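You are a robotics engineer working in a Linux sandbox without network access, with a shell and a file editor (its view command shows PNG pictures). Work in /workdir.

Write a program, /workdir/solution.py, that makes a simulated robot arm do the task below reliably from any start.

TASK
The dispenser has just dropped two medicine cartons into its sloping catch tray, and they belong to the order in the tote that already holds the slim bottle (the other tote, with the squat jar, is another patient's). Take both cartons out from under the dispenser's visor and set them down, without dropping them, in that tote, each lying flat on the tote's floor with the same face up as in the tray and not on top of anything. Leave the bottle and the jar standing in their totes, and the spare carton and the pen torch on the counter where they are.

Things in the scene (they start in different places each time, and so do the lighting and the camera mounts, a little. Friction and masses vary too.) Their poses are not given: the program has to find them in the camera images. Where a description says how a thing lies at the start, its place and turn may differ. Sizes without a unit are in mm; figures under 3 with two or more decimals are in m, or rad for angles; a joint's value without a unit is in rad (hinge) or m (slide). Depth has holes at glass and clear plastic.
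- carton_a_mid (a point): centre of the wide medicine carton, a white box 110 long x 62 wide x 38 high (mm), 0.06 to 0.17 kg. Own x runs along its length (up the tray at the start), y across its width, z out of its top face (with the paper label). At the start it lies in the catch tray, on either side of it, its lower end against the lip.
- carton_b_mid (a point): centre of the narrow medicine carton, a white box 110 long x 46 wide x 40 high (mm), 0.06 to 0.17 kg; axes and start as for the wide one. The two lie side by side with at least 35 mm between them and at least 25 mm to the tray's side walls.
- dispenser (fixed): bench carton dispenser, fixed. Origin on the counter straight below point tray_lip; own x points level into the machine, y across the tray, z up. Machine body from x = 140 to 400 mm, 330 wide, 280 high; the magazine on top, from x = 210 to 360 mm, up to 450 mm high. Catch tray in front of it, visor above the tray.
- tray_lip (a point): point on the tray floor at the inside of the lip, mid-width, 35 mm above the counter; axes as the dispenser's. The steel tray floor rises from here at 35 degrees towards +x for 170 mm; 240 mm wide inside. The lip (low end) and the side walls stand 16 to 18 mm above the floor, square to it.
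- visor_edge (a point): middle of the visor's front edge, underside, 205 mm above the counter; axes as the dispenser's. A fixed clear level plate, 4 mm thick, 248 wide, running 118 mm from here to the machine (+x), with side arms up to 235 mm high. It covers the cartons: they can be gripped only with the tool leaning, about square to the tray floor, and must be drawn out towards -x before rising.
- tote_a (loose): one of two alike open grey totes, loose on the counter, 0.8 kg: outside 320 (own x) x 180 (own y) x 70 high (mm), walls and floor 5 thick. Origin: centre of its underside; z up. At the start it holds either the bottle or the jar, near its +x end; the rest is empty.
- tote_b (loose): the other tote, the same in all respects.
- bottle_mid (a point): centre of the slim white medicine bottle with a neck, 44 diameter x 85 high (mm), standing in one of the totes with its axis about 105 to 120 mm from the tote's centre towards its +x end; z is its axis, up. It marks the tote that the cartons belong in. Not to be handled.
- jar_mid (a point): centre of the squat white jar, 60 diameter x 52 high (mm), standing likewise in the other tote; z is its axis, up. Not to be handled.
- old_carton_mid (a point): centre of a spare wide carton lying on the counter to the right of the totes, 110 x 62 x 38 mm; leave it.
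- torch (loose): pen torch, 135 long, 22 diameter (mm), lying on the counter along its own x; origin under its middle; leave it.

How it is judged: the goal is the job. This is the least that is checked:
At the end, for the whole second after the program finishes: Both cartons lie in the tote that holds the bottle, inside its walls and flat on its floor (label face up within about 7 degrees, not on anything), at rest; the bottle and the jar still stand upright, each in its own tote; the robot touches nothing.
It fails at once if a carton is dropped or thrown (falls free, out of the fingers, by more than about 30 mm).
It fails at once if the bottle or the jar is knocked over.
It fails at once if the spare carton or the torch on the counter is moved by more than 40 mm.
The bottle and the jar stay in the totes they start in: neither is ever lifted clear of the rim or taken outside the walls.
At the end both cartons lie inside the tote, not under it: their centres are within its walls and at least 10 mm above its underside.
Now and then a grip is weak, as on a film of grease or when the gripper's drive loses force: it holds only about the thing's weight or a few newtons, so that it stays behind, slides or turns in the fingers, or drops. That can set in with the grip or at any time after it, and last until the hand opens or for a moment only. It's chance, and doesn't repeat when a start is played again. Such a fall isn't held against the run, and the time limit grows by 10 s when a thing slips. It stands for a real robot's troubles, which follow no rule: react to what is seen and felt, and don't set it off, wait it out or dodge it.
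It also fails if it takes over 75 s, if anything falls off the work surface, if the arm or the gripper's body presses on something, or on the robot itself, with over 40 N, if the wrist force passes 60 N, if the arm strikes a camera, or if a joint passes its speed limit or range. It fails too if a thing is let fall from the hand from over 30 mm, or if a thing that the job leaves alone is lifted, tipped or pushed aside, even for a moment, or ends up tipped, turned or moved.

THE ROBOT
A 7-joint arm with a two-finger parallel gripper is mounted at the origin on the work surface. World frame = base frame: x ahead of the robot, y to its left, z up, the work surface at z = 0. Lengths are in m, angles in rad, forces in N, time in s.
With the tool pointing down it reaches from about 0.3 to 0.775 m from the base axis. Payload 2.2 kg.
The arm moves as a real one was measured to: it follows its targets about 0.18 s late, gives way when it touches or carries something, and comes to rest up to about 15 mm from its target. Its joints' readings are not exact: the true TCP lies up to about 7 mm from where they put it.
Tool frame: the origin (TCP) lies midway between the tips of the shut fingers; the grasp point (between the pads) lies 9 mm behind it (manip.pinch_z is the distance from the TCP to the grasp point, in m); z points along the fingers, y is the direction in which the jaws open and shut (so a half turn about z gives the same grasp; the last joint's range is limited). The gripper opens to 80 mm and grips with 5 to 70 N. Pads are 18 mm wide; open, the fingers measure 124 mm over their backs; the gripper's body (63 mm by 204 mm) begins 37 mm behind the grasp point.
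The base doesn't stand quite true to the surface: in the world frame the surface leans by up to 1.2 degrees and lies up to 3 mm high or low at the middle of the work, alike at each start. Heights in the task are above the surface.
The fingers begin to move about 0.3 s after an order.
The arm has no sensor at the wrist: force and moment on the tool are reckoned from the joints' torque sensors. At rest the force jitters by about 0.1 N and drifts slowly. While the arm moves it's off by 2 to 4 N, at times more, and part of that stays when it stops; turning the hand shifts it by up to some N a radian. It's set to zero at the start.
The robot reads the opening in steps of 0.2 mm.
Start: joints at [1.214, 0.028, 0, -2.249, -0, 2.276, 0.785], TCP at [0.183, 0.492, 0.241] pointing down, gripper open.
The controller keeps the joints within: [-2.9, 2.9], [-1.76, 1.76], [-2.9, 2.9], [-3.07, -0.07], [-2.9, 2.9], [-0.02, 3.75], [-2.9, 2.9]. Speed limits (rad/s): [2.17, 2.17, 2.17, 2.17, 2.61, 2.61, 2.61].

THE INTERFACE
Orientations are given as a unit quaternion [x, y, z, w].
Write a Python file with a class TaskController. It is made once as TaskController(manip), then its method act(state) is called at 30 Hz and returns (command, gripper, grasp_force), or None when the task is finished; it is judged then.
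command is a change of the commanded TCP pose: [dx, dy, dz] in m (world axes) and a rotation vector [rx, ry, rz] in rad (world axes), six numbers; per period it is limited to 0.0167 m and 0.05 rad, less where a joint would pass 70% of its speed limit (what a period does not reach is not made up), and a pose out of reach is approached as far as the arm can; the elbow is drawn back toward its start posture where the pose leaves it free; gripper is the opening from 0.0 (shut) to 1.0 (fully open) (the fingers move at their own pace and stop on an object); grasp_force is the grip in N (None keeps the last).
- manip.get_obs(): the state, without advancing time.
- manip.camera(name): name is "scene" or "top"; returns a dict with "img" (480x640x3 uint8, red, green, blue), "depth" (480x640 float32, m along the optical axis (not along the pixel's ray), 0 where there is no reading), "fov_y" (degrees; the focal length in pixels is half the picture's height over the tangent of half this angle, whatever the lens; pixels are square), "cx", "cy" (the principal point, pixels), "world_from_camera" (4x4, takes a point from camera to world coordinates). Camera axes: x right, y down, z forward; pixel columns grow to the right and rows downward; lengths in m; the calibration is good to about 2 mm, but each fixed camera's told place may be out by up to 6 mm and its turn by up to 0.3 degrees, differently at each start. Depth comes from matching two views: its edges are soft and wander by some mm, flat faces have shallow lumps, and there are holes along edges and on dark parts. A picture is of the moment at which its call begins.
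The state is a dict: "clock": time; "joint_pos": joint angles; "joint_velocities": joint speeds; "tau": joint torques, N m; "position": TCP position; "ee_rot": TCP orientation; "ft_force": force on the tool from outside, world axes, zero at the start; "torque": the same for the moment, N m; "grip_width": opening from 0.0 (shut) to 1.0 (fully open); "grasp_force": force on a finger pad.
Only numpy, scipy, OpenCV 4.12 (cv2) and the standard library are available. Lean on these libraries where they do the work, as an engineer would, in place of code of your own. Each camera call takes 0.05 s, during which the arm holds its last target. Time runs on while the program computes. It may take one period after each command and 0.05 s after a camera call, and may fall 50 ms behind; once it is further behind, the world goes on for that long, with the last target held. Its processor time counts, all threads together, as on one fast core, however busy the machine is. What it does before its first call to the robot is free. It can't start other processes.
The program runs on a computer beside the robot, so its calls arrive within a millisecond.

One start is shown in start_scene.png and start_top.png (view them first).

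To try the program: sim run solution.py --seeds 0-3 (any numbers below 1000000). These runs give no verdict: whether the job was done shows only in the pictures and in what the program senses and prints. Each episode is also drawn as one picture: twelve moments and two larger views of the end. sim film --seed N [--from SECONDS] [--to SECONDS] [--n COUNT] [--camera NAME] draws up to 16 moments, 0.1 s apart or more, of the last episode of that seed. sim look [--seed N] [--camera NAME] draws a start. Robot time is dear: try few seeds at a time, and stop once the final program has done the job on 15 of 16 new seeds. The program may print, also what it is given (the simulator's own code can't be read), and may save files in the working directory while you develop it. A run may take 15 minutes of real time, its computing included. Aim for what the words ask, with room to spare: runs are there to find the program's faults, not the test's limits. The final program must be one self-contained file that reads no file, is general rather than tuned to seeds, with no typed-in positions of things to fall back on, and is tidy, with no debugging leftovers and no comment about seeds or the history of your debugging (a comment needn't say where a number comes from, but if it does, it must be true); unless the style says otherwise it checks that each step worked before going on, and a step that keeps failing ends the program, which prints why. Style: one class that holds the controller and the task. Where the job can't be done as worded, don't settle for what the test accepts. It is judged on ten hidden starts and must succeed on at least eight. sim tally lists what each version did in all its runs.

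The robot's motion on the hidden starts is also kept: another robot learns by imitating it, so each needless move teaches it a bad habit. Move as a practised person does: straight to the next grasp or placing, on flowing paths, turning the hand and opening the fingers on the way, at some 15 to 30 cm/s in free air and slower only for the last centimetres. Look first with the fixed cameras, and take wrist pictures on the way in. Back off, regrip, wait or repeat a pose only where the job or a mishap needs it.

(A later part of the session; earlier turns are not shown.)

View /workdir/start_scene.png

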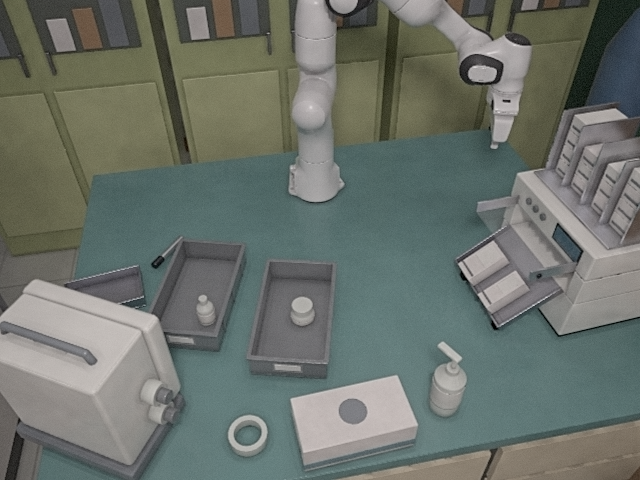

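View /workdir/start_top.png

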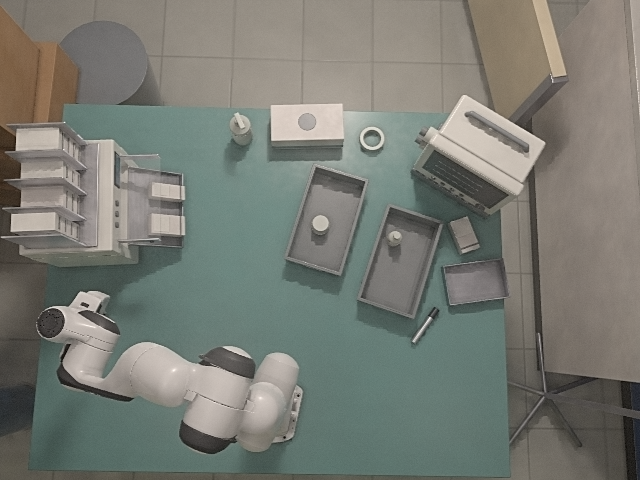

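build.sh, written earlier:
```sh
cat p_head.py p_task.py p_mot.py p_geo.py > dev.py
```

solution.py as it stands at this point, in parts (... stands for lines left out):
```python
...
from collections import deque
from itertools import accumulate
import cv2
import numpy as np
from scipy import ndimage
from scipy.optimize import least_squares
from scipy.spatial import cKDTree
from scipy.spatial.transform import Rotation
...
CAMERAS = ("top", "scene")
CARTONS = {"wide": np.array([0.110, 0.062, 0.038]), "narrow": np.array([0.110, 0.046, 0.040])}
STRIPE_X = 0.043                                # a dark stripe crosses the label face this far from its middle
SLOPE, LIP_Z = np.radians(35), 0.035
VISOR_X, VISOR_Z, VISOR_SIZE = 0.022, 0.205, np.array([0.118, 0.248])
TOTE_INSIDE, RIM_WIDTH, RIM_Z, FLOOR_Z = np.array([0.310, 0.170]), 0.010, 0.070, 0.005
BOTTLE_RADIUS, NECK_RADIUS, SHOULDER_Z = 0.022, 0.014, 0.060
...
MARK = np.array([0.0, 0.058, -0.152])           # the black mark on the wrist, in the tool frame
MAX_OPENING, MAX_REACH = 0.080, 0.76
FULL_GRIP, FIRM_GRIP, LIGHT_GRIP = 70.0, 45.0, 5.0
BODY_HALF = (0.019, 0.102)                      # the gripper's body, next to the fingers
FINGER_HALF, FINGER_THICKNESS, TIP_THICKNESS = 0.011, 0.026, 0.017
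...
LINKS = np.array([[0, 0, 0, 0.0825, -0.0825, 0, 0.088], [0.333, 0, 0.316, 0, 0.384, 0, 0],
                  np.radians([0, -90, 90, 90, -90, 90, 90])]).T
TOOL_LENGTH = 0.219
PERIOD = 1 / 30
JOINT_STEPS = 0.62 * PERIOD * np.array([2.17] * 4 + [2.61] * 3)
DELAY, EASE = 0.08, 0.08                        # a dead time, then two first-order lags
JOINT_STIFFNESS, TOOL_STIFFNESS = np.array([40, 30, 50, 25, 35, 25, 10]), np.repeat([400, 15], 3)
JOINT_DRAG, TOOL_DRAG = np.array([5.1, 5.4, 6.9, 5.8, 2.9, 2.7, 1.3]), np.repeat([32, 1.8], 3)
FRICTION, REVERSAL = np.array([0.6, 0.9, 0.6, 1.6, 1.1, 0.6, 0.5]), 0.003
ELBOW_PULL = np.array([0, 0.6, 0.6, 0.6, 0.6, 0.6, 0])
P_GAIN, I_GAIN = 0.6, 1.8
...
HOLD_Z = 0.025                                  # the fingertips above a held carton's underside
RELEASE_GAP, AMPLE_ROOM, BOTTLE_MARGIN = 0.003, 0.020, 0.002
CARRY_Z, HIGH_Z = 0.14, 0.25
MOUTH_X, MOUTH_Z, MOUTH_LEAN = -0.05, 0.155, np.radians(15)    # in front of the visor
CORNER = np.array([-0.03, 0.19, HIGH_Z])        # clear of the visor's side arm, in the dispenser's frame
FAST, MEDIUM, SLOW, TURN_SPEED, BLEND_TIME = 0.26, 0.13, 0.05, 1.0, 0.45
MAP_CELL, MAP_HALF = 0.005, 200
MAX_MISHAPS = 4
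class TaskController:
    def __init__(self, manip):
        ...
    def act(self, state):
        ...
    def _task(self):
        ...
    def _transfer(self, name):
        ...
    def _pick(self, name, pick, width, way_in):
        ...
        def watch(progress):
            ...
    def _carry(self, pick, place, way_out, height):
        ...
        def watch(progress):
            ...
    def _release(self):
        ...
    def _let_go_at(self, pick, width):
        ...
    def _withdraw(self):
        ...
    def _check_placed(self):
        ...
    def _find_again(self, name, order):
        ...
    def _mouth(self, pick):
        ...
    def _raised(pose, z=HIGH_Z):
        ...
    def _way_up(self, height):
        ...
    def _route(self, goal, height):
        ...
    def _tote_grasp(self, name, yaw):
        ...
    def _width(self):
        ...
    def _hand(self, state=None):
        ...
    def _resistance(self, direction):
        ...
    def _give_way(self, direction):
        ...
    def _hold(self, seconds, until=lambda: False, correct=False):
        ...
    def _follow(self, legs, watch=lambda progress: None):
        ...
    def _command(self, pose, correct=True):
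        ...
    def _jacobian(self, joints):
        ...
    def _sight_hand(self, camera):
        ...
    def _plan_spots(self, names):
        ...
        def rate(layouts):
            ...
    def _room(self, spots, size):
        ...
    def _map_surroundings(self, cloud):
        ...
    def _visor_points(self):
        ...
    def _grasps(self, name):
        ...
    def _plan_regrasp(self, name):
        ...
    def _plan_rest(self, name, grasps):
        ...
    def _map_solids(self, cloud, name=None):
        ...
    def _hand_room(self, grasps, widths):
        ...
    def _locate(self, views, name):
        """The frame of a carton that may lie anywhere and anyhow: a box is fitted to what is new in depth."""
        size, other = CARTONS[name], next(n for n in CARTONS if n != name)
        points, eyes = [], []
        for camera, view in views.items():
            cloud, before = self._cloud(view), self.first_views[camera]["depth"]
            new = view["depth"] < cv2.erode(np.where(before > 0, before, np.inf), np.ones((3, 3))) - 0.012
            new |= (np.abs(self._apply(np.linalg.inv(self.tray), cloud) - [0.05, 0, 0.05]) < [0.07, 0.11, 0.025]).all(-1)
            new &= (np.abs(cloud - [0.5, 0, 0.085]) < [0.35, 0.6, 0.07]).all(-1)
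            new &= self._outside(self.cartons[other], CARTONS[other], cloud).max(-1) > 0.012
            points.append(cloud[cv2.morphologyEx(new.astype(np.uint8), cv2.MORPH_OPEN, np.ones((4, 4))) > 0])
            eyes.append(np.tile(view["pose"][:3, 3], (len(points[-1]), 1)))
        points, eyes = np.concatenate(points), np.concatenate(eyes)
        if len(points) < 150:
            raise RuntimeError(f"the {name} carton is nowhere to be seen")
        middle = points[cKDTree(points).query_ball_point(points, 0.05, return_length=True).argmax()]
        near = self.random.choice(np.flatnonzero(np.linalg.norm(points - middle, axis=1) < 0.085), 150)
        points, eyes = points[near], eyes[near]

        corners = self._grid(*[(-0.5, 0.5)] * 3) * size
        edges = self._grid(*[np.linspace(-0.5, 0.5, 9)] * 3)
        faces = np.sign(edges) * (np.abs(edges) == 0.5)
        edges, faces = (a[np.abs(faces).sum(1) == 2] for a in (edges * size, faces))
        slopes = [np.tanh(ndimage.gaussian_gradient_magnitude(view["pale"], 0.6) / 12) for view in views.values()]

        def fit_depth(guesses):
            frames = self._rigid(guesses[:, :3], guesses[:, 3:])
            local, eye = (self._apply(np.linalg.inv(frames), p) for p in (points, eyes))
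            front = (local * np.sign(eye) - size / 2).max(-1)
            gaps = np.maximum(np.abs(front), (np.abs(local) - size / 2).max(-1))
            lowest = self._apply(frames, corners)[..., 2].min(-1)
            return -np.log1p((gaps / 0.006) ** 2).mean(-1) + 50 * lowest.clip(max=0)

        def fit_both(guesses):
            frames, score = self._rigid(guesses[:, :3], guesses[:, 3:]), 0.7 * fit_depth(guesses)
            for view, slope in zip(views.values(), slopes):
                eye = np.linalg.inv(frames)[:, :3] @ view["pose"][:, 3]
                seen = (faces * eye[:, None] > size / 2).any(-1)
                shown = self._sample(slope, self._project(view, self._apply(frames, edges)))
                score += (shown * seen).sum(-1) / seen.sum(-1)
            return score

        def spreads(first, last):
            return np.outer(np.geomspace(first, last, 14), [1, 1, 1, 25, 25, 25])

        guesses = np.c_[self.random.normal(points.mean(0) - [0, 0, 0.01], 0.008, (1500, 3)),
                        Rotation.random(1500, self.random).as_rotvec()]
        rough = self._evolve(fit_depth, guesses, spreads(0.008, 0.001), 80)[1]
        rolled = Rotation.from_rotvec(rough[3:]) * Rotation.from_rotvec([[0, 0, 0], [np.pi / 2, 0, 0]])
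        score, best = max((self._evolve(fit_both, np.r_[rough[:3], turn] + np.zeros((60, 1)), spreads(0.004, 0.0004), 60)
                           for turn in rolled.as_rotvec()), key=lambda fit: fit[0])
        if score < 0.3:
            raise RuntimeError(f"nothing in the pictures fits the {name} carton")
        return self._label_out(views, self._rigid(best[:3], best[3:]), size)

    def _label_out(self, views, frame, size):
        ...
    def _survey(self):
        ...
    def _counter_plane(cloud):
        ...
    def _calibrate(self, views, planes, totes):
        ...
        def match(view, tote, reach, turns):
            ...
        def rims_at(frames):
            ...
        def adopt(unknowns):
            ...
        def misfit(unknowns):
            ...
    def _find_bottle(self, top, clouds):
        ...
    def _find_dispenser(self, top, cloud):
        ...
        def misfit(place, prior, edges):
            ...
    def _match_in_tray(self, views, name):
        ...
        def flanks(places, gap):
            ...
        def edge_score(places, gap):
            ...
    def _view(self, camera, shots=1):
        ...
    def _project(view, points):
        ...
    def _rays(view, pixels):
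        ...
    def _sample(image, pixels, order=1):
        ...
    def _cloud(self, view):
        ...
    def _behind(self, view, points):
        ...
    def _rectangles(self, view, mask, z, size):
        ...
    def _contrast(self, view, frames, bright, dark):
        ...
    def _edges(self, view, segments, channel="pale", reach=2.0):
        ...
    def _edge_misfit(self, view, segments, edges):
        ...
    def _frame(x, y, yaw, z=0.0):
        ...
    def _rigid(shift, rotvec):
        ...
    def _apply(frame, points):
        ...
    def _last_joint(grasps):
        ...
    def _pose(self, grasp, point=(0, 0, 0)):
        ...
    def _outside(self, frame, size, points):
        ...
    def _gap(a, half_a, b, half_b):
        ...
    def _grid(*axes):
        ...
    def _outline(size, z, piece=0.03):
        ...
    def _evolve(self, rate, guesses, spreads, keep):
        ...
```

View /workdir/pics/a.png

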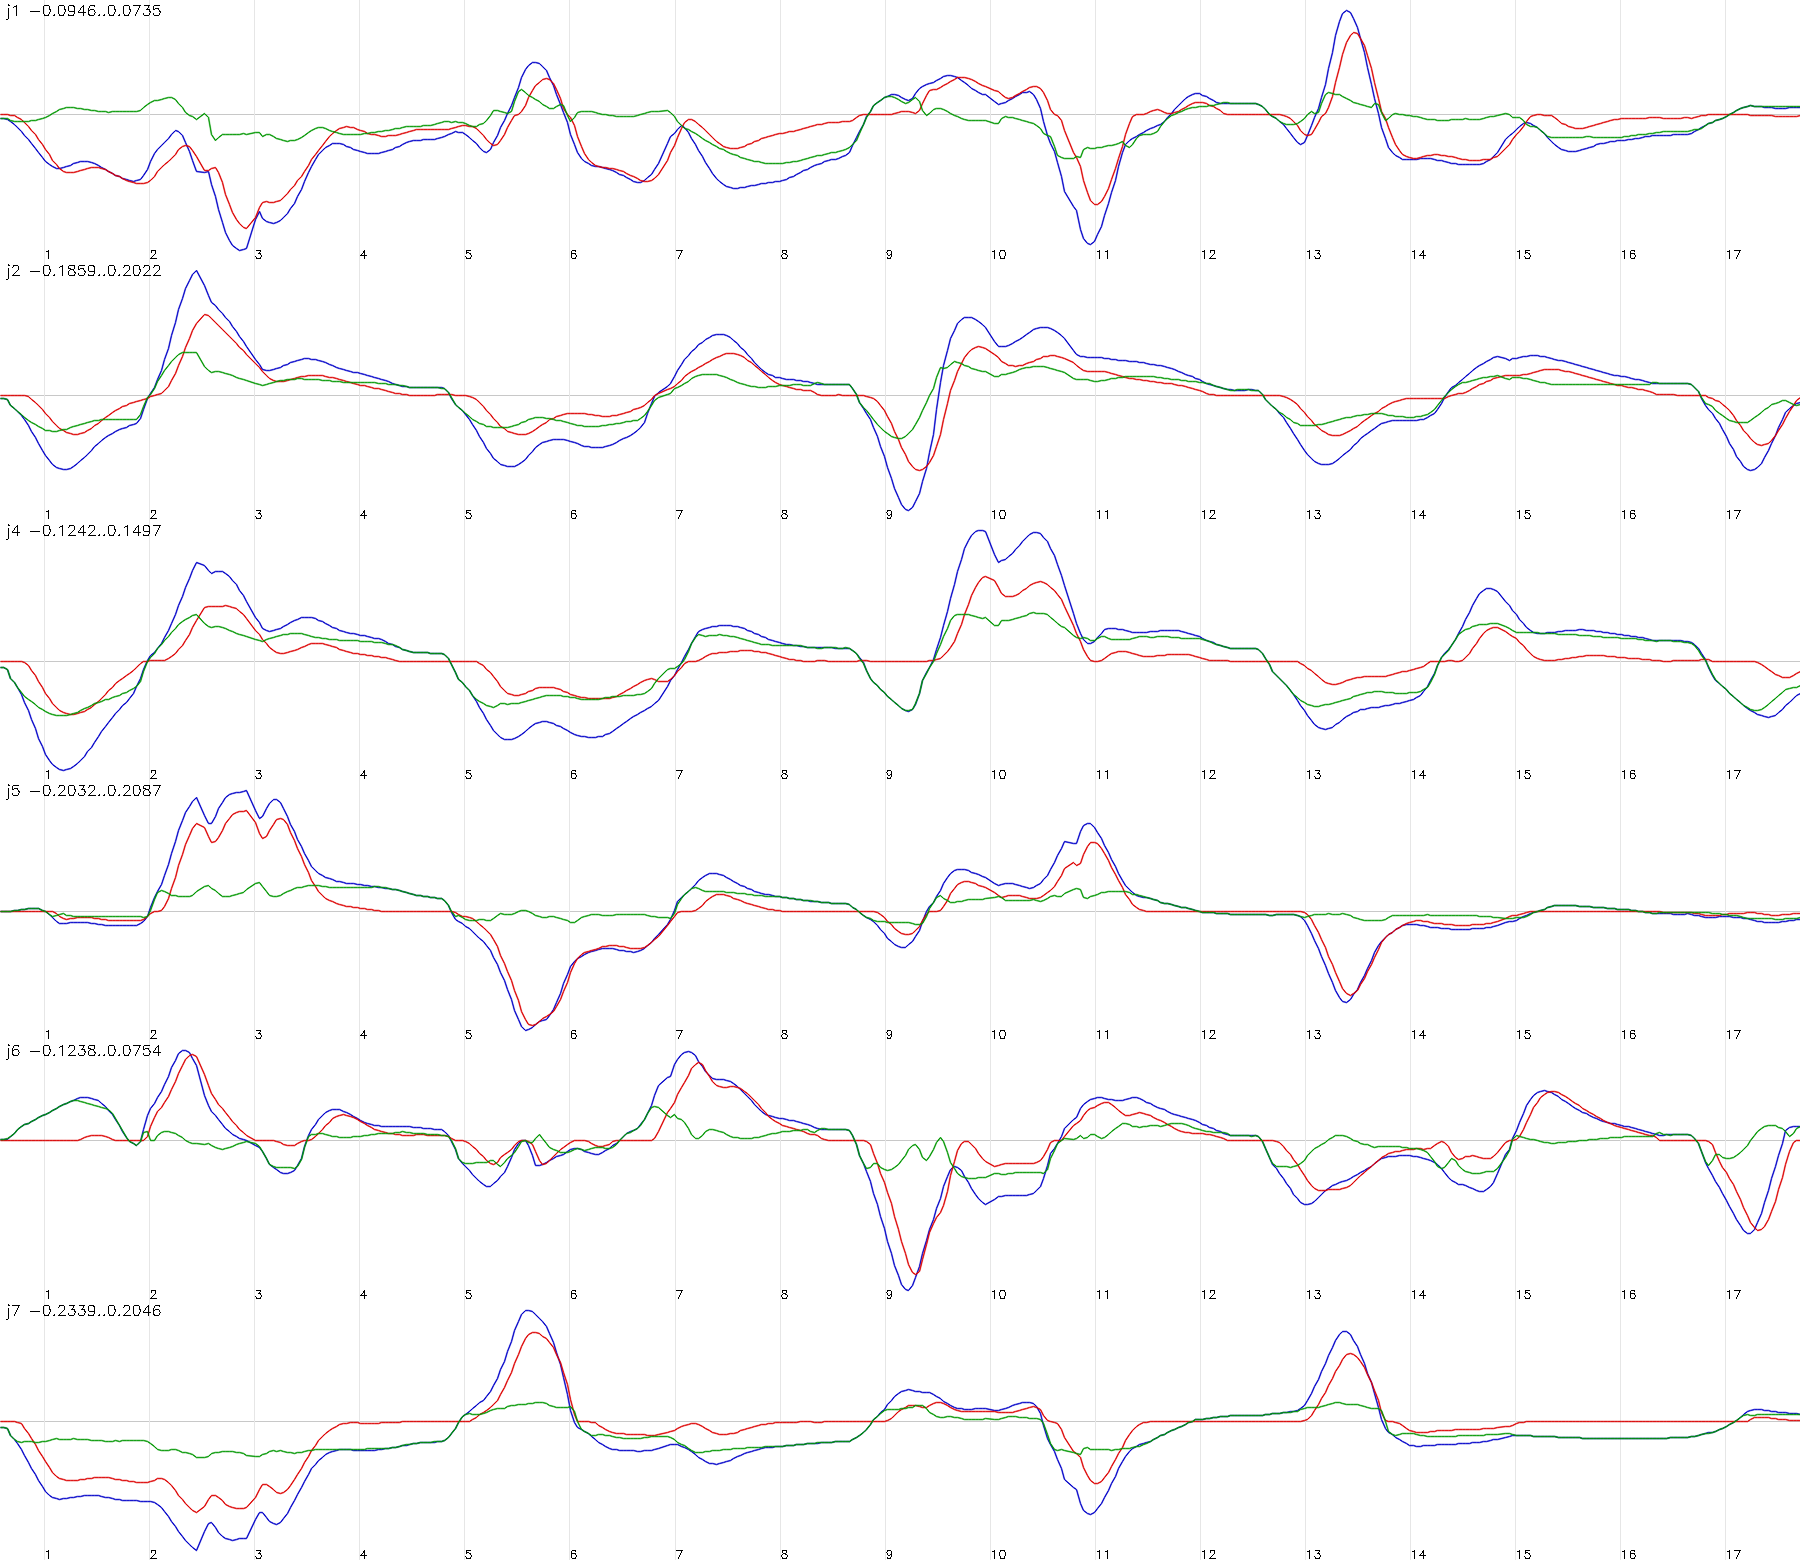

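```bash
cd /workdir; sed -i 's/cv2.MORPH_OPEN, np.ones((4, 4)))/cv2.MORPH_OPEN, np.ones((5, 5)))/' src.py; sh build.sh; OMP_NUM_THREADS=1 python3 t5.py 40 41 42 43 44 45 46 47
```

View /workdir/pics/a.png

```text
40 narrow 0.40 [ 1.33 -0.69  0.   -0.72  0.01  0.98] [527.72 122.    20.54] [-0.    0.01 -1.  ] [np.float64(0.24), np.float64(0.22)]
regrasp rooms [-0.01  0.02  0.02  0.02] [-1. -1.]
    [ 0.53  0.12  0.02  1.3   0.   -0.01] (array([0.48, 0.17, 0.02, 1.57, 0.  , 0.  ]), array([ 0.,  0., -1.])) 0.03
41 narrow 0.41 [ 1.38 -0.47  0.44  0.99  0.   -0.7 ] [524.51 -80.32  24.68] [ 0.04 -0.09  1.  ] [np.float64(0.17), np.float64(0.19)]
regrasp rooms [-0.01  0.02  0.02  0.02] [ 0.02 -1.  ]
    [ 0.52 -0.08  0.03  1.63 -0.04 -0.09] None 0.00
42 wide 0.39 [ 1.35 -0.49  0.39  0.99  0.   -0.67] [405.9  192.38  19.96] [ 0.   -0.03  1.  ] [np.float64(0.22), np.float64(0.7)]
regrasp rooms [0.02 0.02 0.02 0.02] [0.02 0.02]
    [ 0.41  0.19  0.03  2.42 -0.   -0.03] None 0.00
43 narrow 0.40 [ 1.56 -0.45  0.   -0.1   0.05  0.29] [691.37  74.49  59.68] [-0.7   0.71 -0.01] [np.float64(0.19), np.float64(0.62)]
regrasp rooms [0.01 0.01 0.01 0.02] [-1. -1.]
    [ 0.71  0.08  0.09  0.03  0.   -0.01] (array([ 0.35,  0.03,  0.09,  0.  , -0.79,  0.  ]), array([-1.,  0.,  0.])) 0.18
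44 wide 0.41 [ 1.45 -0.48  0.45  0.95  0.   -0.69] [502.95 203.14  43.2 ] [-0.45 -0.04  0.89] [np.float64(0.22), np.float64(0.19)]
regrasp rooms [-0.01  0.02  0.02  0.03] [-1.    0.02]
    [ 0.5   0.2   0.05  1.25 -0.47  0.05] None 0.00
45 narrow 0.40 [ 1.36 -0.3   0.   -0.65  0.02  0.98] [516.1  127.91  23.56] [ 0.01  0.11 -0.99] [np.float64(0.2), np.float64(0.67)]
regrasp rooms [-0.02  0.01  0.01  0.02] [-1. -1.]
    [ 0.52  0.13  0.03  0.96 -0.01 -0.11] (array([ 0.51,  0.18,  0.02,  1.05,  0.  , -0.  ]), array([ 0.,  0., -1.])) 0.07
46 narrow 0.40 [ 1.29 -0.55  0.   -0.73  0.41  0.97] [538.24 162.7   19.92] [ 0. -0.  1.] [np.float64(0.17), np.float64(0.18)]
regrasp rooms [0.01 0.02 0.02 0.03] [ 0.03 -1.  ]
    [ 0.54  0.16  0.02  0.76 -0.   -0.  ] None 0.00
47 narrow 0.41 [ 1.46 -0.49  0.   -0.63  0.44  0.99] [564.29  44.45  24.34] [0.   0.18 0.98] [np.float64(0.25), np.float64(0.28)]
regrasp rooms [-0.01 -0.01 -0.    0.01] [-1.   -0.01]
    [ 0.55  0.02  0.03  1.25  0.   -0.19] (array([0.55, 0.21, 0.02, 1.57, 0.  , 0.  ]), array([0., 0., 1.])) 0.04
```

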